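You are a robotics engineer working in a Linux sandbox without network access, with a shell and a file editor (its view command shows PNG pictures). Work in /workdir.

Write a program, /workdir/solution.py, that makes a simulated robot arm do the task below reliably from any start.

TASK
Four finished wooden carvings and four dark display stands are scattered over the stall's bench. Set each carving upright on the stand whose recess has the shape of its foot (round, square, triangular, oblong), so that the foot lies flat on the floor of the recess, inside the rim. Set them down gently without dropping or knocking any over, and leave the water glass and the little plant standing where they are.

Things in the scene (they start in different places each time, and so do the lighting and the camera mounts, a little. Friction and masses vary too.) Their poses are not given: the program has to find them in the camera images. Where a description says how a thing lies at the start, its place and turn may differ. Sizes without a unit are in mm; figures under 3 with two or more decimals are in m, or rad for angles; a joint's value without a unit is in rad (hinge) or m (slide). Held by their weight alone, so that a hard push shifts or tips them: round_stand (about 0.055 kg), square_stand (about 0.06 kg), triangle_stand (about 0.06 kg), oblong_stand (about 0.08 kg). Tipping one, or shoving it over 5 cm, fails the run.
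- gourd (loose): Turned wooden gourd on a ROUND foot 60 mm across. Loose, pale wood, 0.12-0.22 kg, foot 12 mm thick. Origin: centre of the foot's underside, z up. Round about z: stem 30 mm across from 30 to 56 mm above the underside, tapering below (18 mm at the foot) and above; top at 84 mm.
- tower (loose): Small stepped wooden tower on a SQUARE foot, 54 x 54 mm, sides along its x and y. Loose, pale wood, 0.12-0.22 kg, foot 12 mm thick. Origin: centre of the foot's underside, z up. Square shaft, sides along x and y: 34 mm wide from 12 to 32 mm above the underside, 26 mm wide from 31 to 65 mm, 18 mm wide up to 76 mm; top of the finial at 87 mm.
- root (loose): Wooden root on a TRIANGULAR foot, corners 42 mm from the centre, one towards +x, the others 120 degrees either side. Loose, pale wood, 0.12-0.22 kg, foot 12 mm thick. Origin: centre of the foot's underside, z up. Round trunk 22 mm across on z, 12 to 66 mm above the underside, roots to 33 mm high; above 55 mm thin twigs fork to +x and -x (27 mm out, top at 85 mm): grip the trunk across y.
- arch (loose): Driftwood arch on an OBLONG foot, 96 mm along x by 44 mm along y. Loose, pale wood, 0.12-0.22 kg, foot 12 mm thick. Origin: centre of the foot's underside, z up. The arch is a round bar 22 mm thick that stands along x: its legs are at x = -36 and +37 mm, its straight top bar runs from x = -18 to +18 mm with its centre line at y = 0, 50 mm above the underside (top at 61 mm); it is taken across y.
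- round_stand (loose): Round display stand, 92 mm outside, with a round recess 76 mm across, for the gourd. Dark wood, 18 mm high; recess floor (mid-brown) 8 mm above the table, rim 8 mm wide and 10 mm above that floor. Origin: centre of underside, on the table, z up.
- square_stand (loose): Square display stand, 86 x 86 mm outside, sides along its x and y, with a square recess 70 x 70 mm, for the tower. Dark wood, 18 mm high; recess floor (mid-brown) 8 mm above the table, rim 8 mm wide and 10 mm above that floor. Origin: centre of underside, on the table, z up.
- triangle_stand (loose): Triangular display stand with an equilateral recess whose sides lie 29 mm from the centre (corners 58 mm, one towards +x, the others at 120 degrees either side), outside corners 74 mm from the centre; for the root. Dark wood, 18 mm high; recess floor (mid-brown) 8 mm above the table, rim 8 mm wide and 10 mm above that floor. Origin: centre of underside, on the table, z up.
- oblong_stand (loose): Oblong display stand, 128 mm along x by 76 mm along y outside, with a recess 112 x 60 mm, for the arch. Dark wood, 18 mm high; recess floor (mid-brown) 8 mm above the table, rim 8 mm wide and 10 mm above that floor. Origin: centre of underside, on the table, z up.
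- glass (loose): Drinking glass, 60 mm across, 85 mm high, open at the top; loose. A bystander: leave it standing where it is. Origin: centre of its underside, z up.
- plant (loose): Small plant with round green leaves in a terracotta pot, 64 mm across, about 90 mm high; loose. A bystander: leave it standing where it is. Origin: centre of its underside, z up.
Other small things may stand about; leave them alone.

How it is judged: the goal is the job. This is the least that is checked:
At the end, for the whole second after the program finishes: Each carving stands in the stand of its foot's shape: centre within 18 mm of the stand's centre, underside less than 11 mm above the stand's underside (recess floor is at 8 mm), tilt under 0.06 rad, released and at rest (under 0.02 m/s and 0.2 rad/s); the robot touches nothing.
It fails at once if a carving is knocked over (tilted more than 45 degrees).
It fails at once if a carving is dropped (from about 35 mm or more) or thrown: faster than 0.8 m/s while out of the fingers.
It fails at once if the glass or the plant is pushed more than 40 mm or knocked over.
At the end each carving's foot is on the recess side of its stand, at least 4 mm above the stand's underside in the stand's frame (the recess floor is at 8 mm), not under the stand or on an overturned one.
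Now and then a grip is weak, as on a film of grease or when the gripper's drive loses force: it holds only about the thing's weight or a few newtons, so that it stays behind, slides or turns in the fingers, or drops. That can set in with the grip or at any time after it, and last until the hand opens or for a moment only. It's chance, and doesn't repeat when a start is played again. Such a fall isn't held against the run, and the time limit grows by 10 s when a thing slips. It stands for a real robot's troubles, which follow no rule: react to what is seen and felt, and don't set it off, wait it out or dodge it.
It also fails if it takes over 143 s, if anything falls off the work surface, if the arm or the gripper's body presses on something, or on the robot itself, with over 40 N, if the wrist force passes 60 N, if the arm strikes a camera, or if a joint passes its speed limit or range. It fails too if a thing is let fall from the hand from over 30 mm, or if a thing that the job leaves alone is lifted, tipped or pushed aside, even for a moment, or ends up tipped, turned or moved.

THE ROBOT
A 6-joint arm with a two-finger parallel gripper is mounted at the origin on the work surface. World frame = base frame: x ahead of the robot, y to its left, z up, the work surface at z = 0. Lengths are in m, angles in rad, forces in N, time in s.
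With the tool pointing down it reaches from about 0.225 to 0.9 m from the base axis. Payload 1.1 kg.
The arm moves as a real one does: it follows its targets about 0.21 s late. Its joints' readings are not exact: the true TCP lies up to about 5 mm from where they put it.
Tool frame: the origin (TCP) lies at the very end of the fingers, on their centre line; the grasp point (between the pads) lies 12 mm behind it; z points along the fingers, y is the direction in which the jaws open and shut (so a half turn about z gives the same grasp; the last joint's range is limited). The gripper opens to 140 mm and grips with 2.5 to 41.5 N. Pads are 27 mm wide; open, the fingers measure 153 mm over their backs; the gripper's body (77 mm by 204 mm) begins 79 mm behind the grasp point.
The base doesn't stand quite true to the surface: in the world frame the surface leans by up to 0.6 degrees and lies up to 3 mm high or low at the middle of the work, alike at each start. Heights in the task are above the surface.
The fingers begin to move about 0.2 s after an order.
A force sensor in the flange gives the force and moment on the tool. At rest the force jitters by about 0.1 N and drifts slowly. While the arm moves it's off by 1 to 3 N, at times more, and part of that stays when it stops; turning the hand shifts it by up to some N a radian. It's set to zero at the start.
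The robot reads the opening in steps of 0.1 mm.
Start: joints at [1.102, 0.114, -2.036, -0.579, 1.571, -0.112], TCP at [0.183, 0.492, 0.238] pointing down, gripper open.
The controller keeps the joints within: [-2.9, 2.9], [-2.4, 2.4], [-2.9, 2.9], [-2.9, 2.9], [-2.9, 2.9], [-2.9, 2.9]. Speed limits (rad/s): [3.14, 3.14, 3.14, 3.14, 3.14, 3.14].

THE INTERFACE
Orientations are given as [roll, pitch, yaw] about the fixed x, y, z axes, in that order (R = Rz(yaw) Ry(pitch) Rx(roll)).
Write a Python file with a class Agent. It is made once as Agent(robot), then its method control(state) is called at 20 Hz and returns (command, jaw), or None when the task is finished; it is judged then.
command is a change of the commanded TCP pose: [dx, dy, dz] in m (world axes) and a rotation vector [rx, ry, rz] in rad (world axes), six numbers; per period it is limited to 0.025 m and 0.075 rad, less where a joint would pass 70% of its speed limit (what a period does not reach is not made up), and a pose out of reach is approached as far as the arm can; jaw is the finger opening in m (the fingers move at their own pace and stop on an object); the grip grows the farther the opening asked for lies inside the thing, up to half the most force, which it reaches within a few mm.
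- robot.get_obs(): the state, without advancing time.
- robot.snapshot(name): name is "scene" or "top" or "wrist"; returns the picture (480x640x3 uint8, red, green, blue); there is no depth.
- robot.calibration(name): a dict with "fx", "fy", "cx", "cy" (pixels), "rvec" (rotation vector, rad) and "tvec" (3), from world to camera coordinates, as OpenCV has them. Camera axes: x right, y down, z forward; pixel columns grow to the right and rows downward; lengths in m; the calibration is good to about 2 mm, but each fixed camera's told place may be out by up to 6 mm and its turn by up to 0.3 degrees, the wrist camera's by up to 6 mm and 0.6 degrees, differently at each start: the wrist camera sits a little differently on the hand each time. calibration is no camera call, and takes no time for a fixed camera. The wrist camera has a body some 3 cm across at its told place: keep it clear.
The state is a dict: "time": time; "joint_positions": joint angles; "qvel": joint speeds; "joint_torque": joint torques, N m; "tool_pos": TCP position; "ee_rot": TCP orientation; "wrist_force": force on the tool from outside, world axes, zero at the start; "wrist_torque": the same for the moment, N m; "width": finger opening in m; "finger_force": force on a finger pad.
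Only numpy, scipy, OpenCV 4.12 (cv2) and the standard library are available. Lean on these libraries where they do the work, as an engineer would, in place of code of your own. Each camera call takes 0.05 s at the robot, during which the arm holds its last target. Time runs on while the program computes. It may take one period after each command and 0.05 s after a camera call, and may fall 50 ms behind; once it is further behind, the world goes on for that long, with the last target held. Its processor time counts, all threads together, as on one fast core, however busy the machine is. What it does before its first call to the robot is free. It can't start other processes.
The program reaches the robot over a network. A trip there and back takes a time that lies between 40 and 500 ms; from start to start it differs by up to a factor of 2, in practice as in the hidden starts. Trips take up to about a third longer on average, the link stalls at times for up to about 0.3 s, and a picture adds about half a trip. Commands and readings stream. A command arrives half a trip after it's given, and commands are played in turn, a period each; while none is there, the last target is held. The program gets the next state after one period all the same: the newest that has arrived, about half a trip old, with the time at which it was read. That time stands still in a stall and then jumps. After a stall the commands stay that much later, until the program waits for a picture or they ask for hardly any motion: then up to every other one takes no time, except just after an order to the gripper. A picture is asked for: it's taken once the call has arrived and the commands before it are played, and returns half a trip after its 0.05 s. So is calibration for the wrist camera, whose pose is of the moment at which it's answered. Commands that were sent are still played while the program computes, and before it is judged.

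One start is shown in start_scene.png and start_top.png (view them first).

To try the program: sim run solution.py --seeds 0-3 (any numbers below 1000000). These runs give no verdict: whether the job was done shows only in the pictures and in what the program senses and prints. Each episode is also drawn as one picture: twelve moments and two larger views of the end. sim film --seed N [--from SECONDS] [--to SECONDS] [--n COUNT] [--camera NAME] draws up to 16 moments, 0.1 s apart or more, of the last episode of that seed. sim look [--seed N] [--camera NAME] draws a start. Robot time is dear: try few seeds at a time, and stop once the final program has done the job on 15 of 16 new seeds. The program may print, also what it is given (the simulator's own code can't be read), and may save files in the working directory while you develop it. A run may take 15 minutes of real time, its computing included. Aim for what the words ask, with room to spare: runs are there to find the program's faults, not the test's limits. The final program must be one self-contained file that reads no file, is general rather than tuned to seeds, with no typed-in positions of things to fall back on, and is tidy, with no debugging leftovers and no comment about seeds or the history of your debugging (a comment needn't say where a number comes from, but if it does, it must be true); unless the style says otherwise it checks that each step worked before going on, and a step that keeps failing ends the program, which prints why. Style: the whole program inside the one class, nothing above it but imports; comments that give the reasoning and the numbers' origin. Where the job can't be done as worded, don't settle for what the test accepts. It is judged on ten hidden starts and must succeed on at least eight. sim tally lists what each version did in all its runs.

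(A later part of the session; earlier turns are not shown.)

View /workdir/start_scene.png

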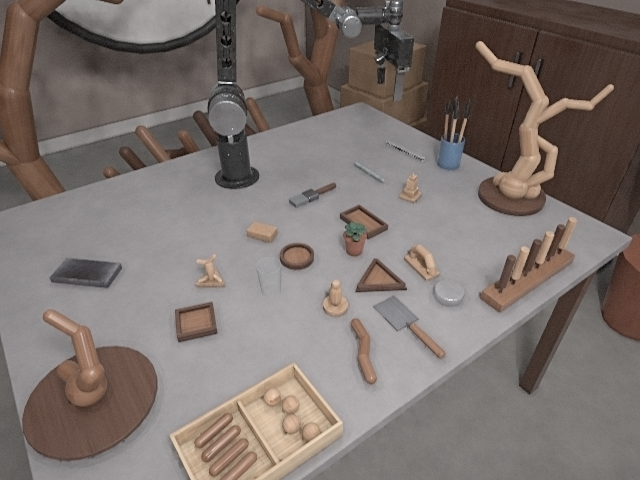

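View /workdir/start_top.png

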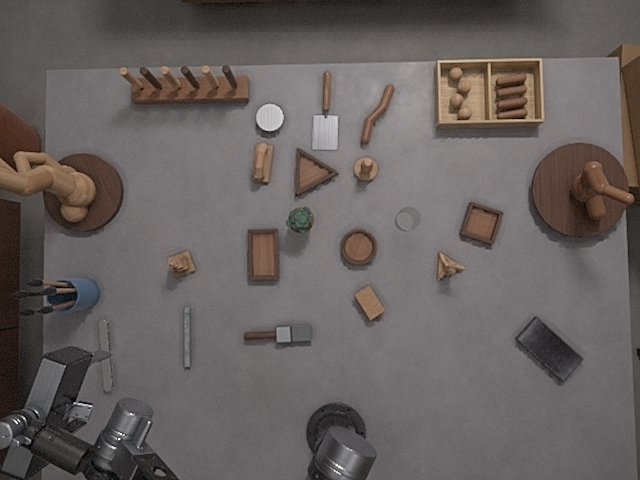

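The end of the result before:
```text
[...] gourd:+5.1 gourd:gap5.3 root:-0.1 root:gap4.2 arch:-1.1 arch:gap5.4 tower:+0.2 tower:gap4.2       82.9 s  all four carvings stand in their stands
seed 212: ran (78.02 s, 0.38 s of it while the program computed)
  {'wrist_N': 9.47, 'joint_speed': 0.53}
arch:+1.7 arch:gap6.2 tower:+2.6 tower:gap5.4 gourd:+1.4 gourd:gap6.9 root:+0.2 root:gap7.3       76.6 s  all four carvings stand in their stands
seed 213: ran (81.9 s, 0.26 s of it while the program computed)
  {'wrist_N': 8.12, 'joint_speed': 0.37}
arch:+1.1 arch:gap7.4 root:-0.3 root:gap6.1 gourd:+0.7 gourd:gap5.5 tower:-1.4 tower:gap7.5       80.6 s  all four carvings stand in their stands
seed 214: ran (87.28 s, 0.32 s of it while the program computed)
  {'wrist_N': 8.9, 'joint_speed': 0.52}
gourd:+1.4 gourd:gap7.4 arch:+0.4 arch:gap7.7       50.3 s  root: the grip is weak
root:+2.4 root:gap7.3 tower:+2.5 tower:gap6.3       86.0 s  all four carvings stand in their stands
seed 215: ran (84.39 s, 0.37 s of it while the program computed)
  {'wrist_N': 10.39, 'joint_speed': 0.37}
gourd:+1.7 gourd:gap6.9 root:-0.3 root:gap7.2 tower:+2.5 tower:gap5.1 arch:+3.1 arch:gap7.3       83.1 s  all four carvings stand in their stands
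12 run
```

```bash
cd /workdir; cat > m.py <<'E'
import cv2,glob,os,numpy as np
T=[];S=[]
for s in range(200,216):
    im=cv2.imread(max(glob.glob(f'pics/film_*_{s}.png'),key=os.path.getmtime))
    t=cv2.resize(im[675+80:675+350,660:1140],(640,360),interpolation=2); cv2.putText(t,str(s),(4,20),0,.7,(0,255,255),2)
    T.append(np.hstack([t,cv2.resize(im[675+100:675+400,170:470],(360,360))]))
    a,b=im[40:210,20:290],im[490:660,920:1190]; S.append(np.hstack([a,b]))
for k in (0,1): cv2.imwrite(f'e{k}.png',np.vstack([np.hstack(T[8*k+i:8*k+i+2]) for i in range(0,8,2)]))
cv2.imwrite('e2.png',cv2.resize(np.vstack([np.hstack(S[i:i+3]+[S[0]*0]*(3-len(S[i:i+3]))) for i in range(0,16,3)]),None,fx=1.23,fy=1.23,interpolation=2))
E
python3 m.py; sim tally
```

View /workdir/e0.png

View /workdir/e1.png

View /workdir/e2.png

```text
versions 1-4: 19 runs
version 5, dev.py: 1 runs, on seeds 2; peak wrist force 2 N, highest fall 0 mm, largest shift of a thing to be left alone 0 mm
version 6, dev.py: 1 runs, on seeds 2; peak wrist force 15 N, highest fall 0 mm, largest shift of a thing to be left alone 0 mm
version 7, dev.py: 4 runs, on seeds 20-23; peak wrist force 10 N, highest fall 0 mm, largest shift of a thing to be left alone 0 mm
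version 8, dev.py: 3 runs, on seeds 24-26; peak wrist force 66 N, highest fall 79 mm, largest shift of a thing to be left alone 12 mm
version 9, dev.py: 2 runs, on seeds 24-25; peak wrist force 10 N, highest fall 81 mm, largest shift of a thing to be left alone 0 mm
version 10, dev.py: 8 runs, on seeds 30-37; peak wrist force 17 N, highest fall 2 mm, largest shift of a thing to be left alone 0 mm
version 11, dev.py: 1 runs, on seeds 38; peak wrist force 25 N, highest fall 0 mm, largest shift of a thing to be left alone 0 mm
version 12, dev.py: 1 runs, on seeds 39; peak wrist force 15 N, highest fall 0 mm, largest shift of a thing to be left alone 0 mm
version 13, solution.py: 4 runs, on seeds 100-103; peak wrist force 39 N, highest fall 0 mm, largest shift of a thing to be left alone 0 mm
version 14, dev.py: 3 runs, on seeds 100,102-103; peak wrist force 38 N, highest fall 0 mm, largest shift of a thing to be left alone 0 mm
version 15, dev.py: 1 runs, on seeds 100; peak wrist force 12 N, highest fall 0 mm, largest shift of a thing to be left alone 0 mm
version 16, solution.py as it stands: 16 runs, on seeds 200-215; peak wrist force 14 N, highest fall 0 mm, largest shift of a thing to be left alone 0 mm
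```

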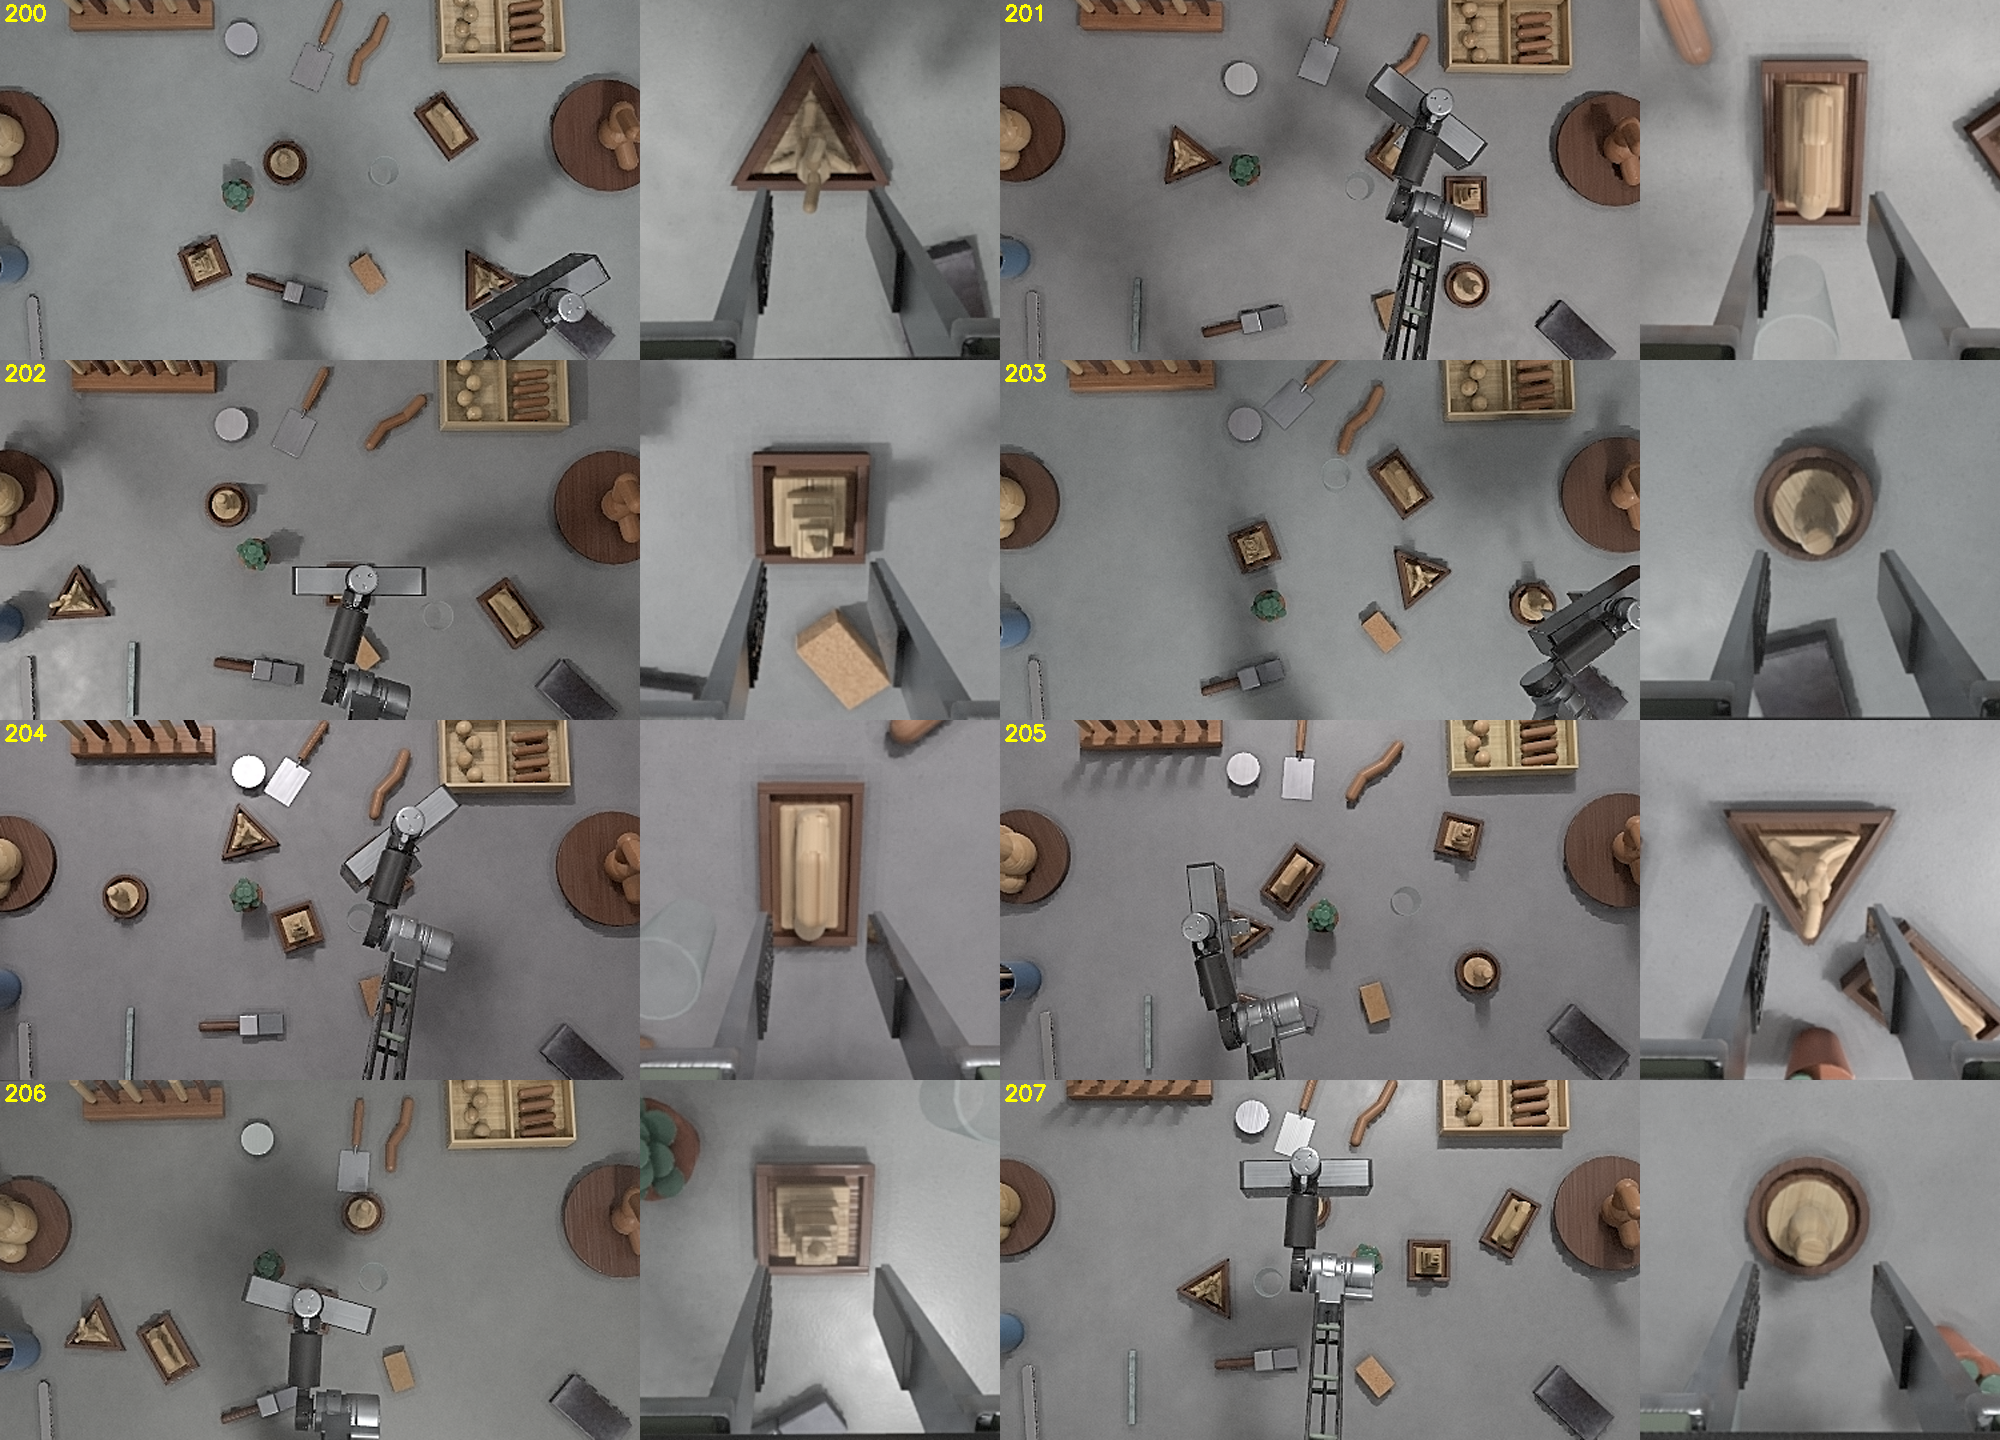

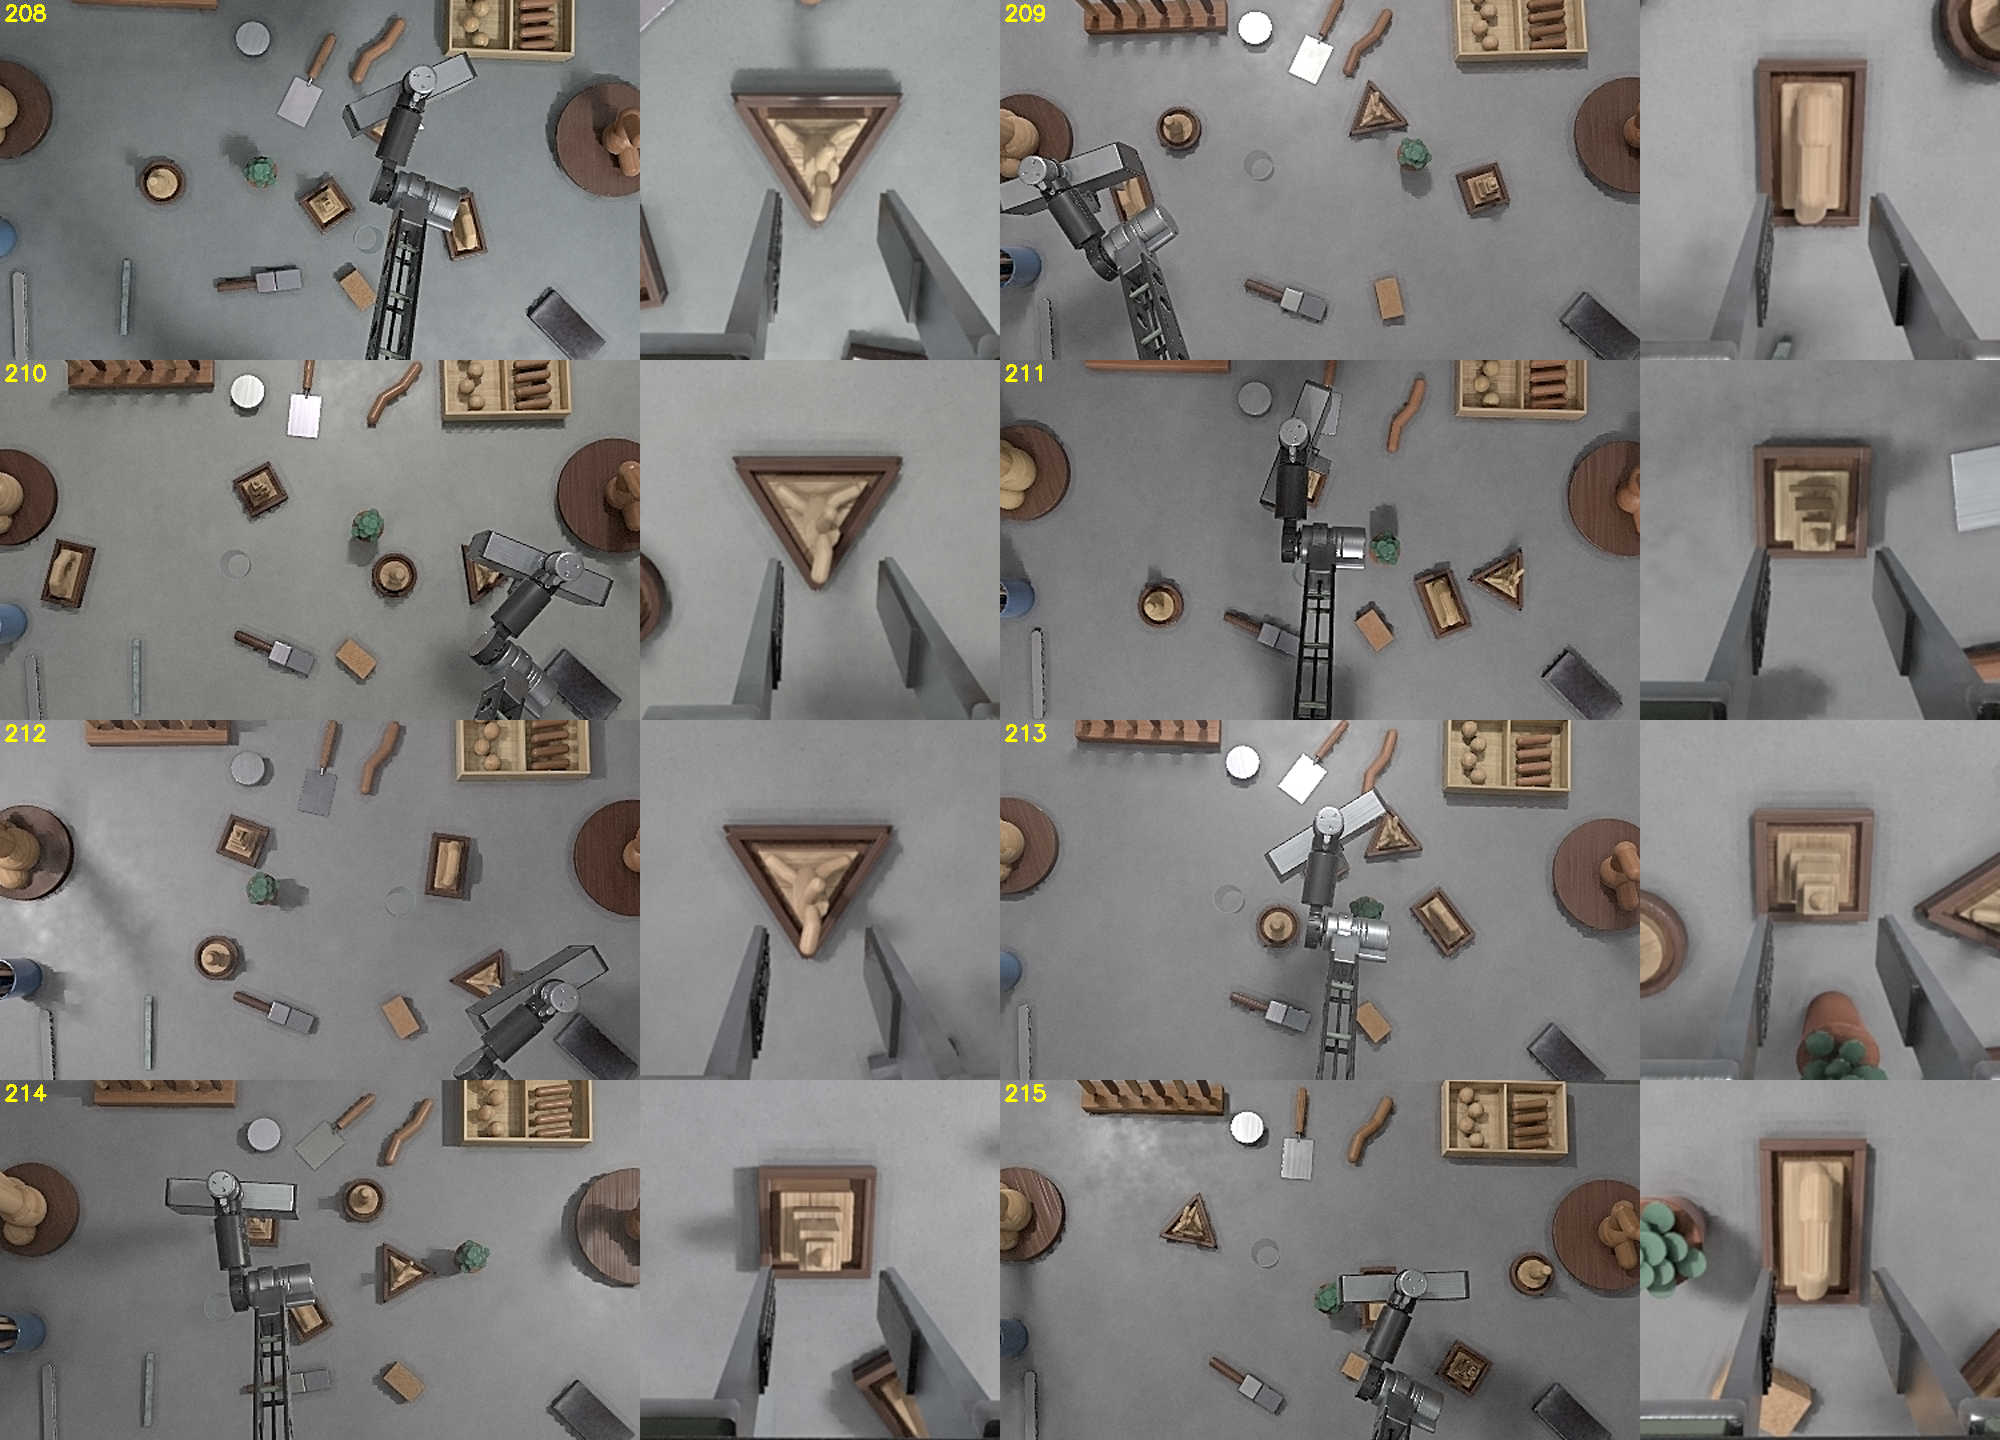

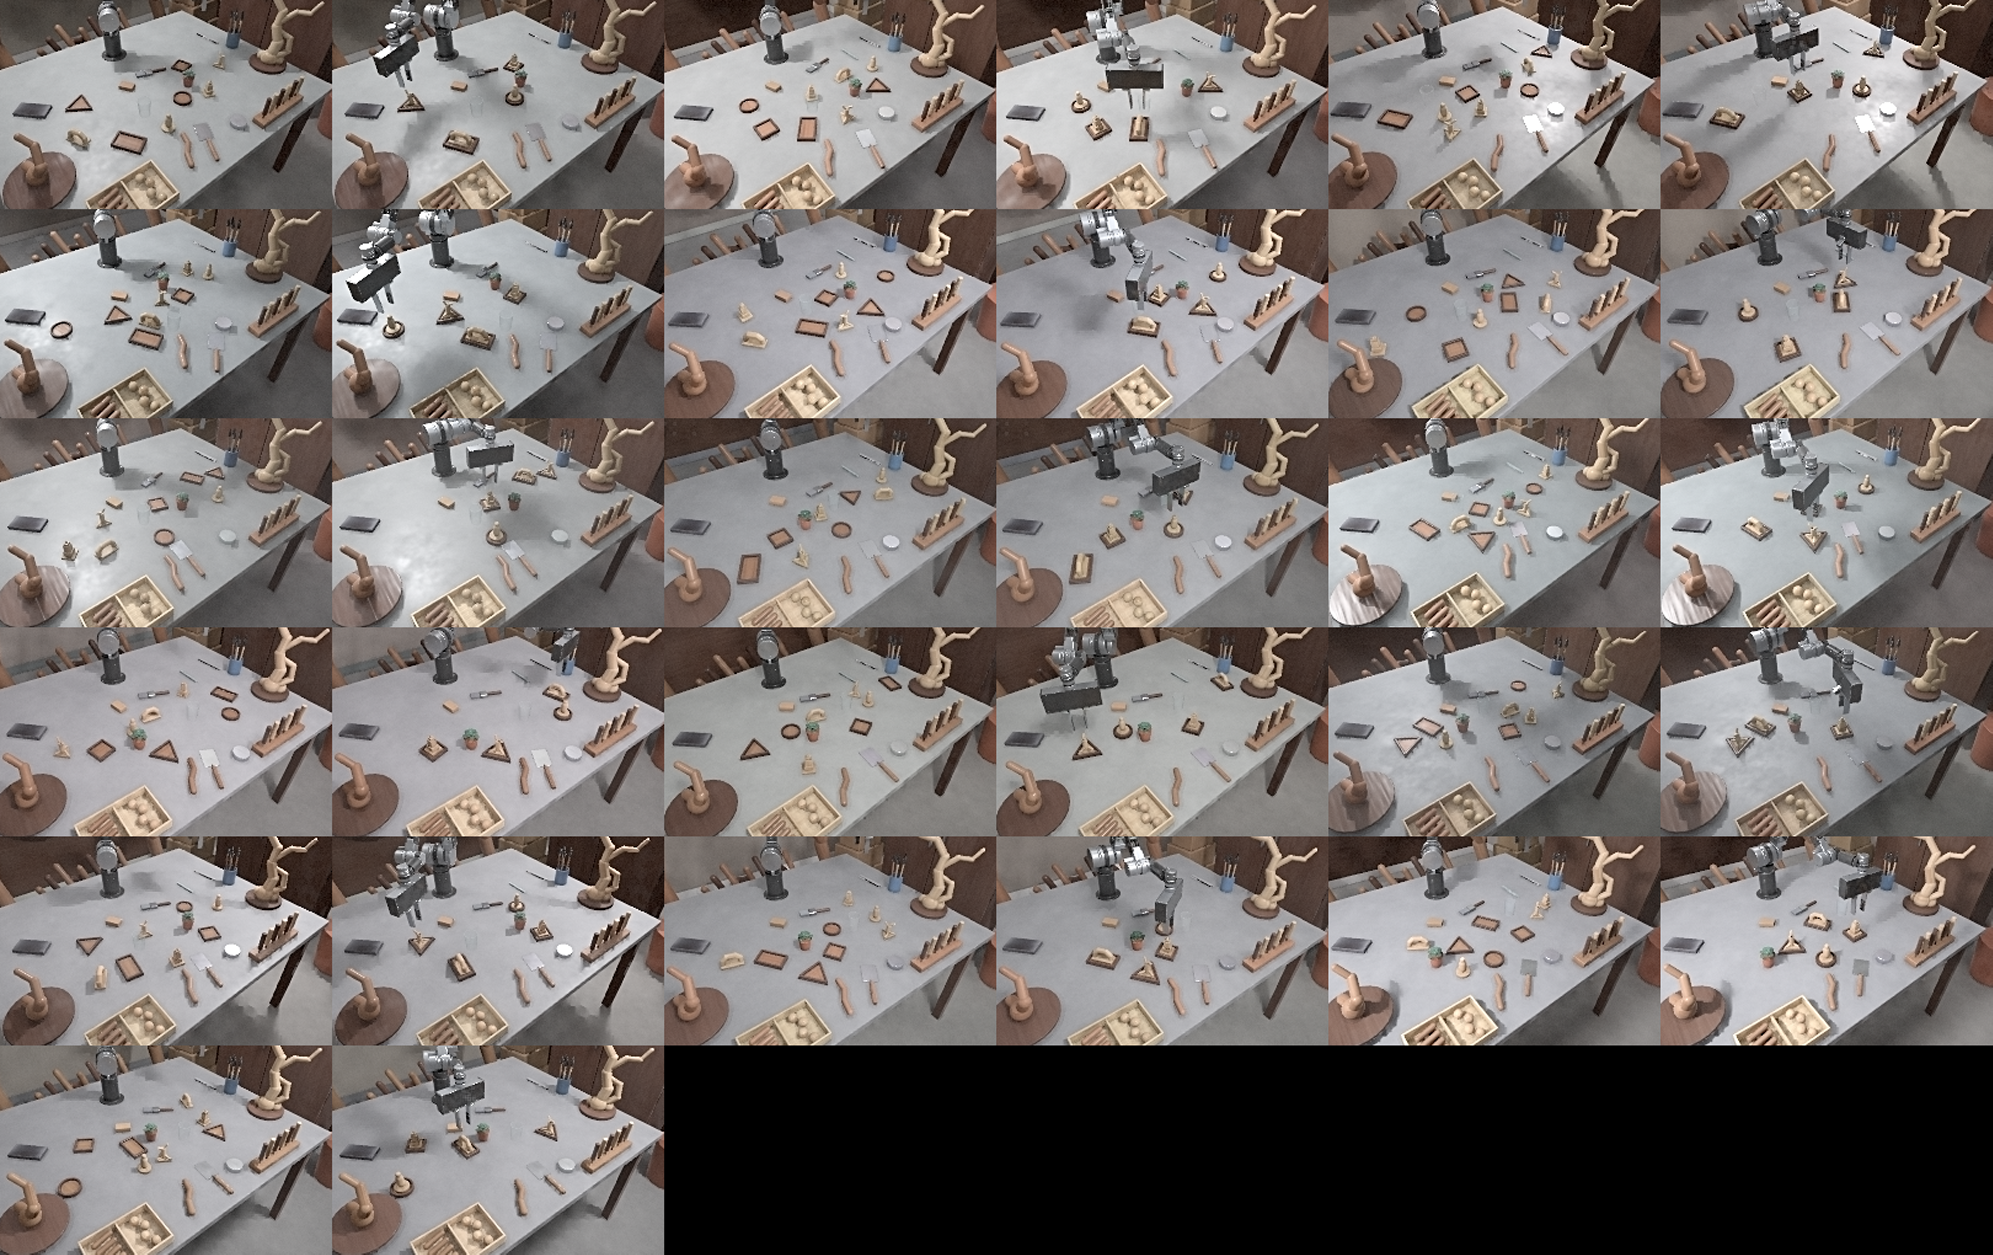

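```bash
cd /workdir; grep -niE 'seed|debug|pickle|open\(|LIM\b|todo' solution.py; grep -nE '^[^ ]' solution.py; python3 - <<'E'
import re
s=open('solution.py').read()
print('unused:',[m for m in re.findall(r'def (\w+)',s) if len(re.findall(r'\b'+m+r'\b',s))<2])
E
mkdir -p scratch; mv $(ls *.py *.txt *.log o*.png e?.png | grep -v '^solution.py$') data scratch/; ls; sim tally | tail -1
```

```text
1:from itertools import combinations, product
2:from types import SimpleNamespace
4:import cv2
5:import numpy as np
6:from scipy.ndimage import distance_transform_edt, gaussian_filter1d
7:from scipy.sparse import coo_matrix
8:from scipy.sparse.csgraph import dijkstra
9:from scipy.spatial.transform import Rotation
12:class Agent:
unused: ['__init__']
pics
scratch
solution.py
start_scene.png
start_top.png
version 16, solution.py as it stands: 16 runs, on seeds 200-215; peak wrist force 14 N, highest fall 0 mm, largest shift of a thing to be left alone 0 mm
```

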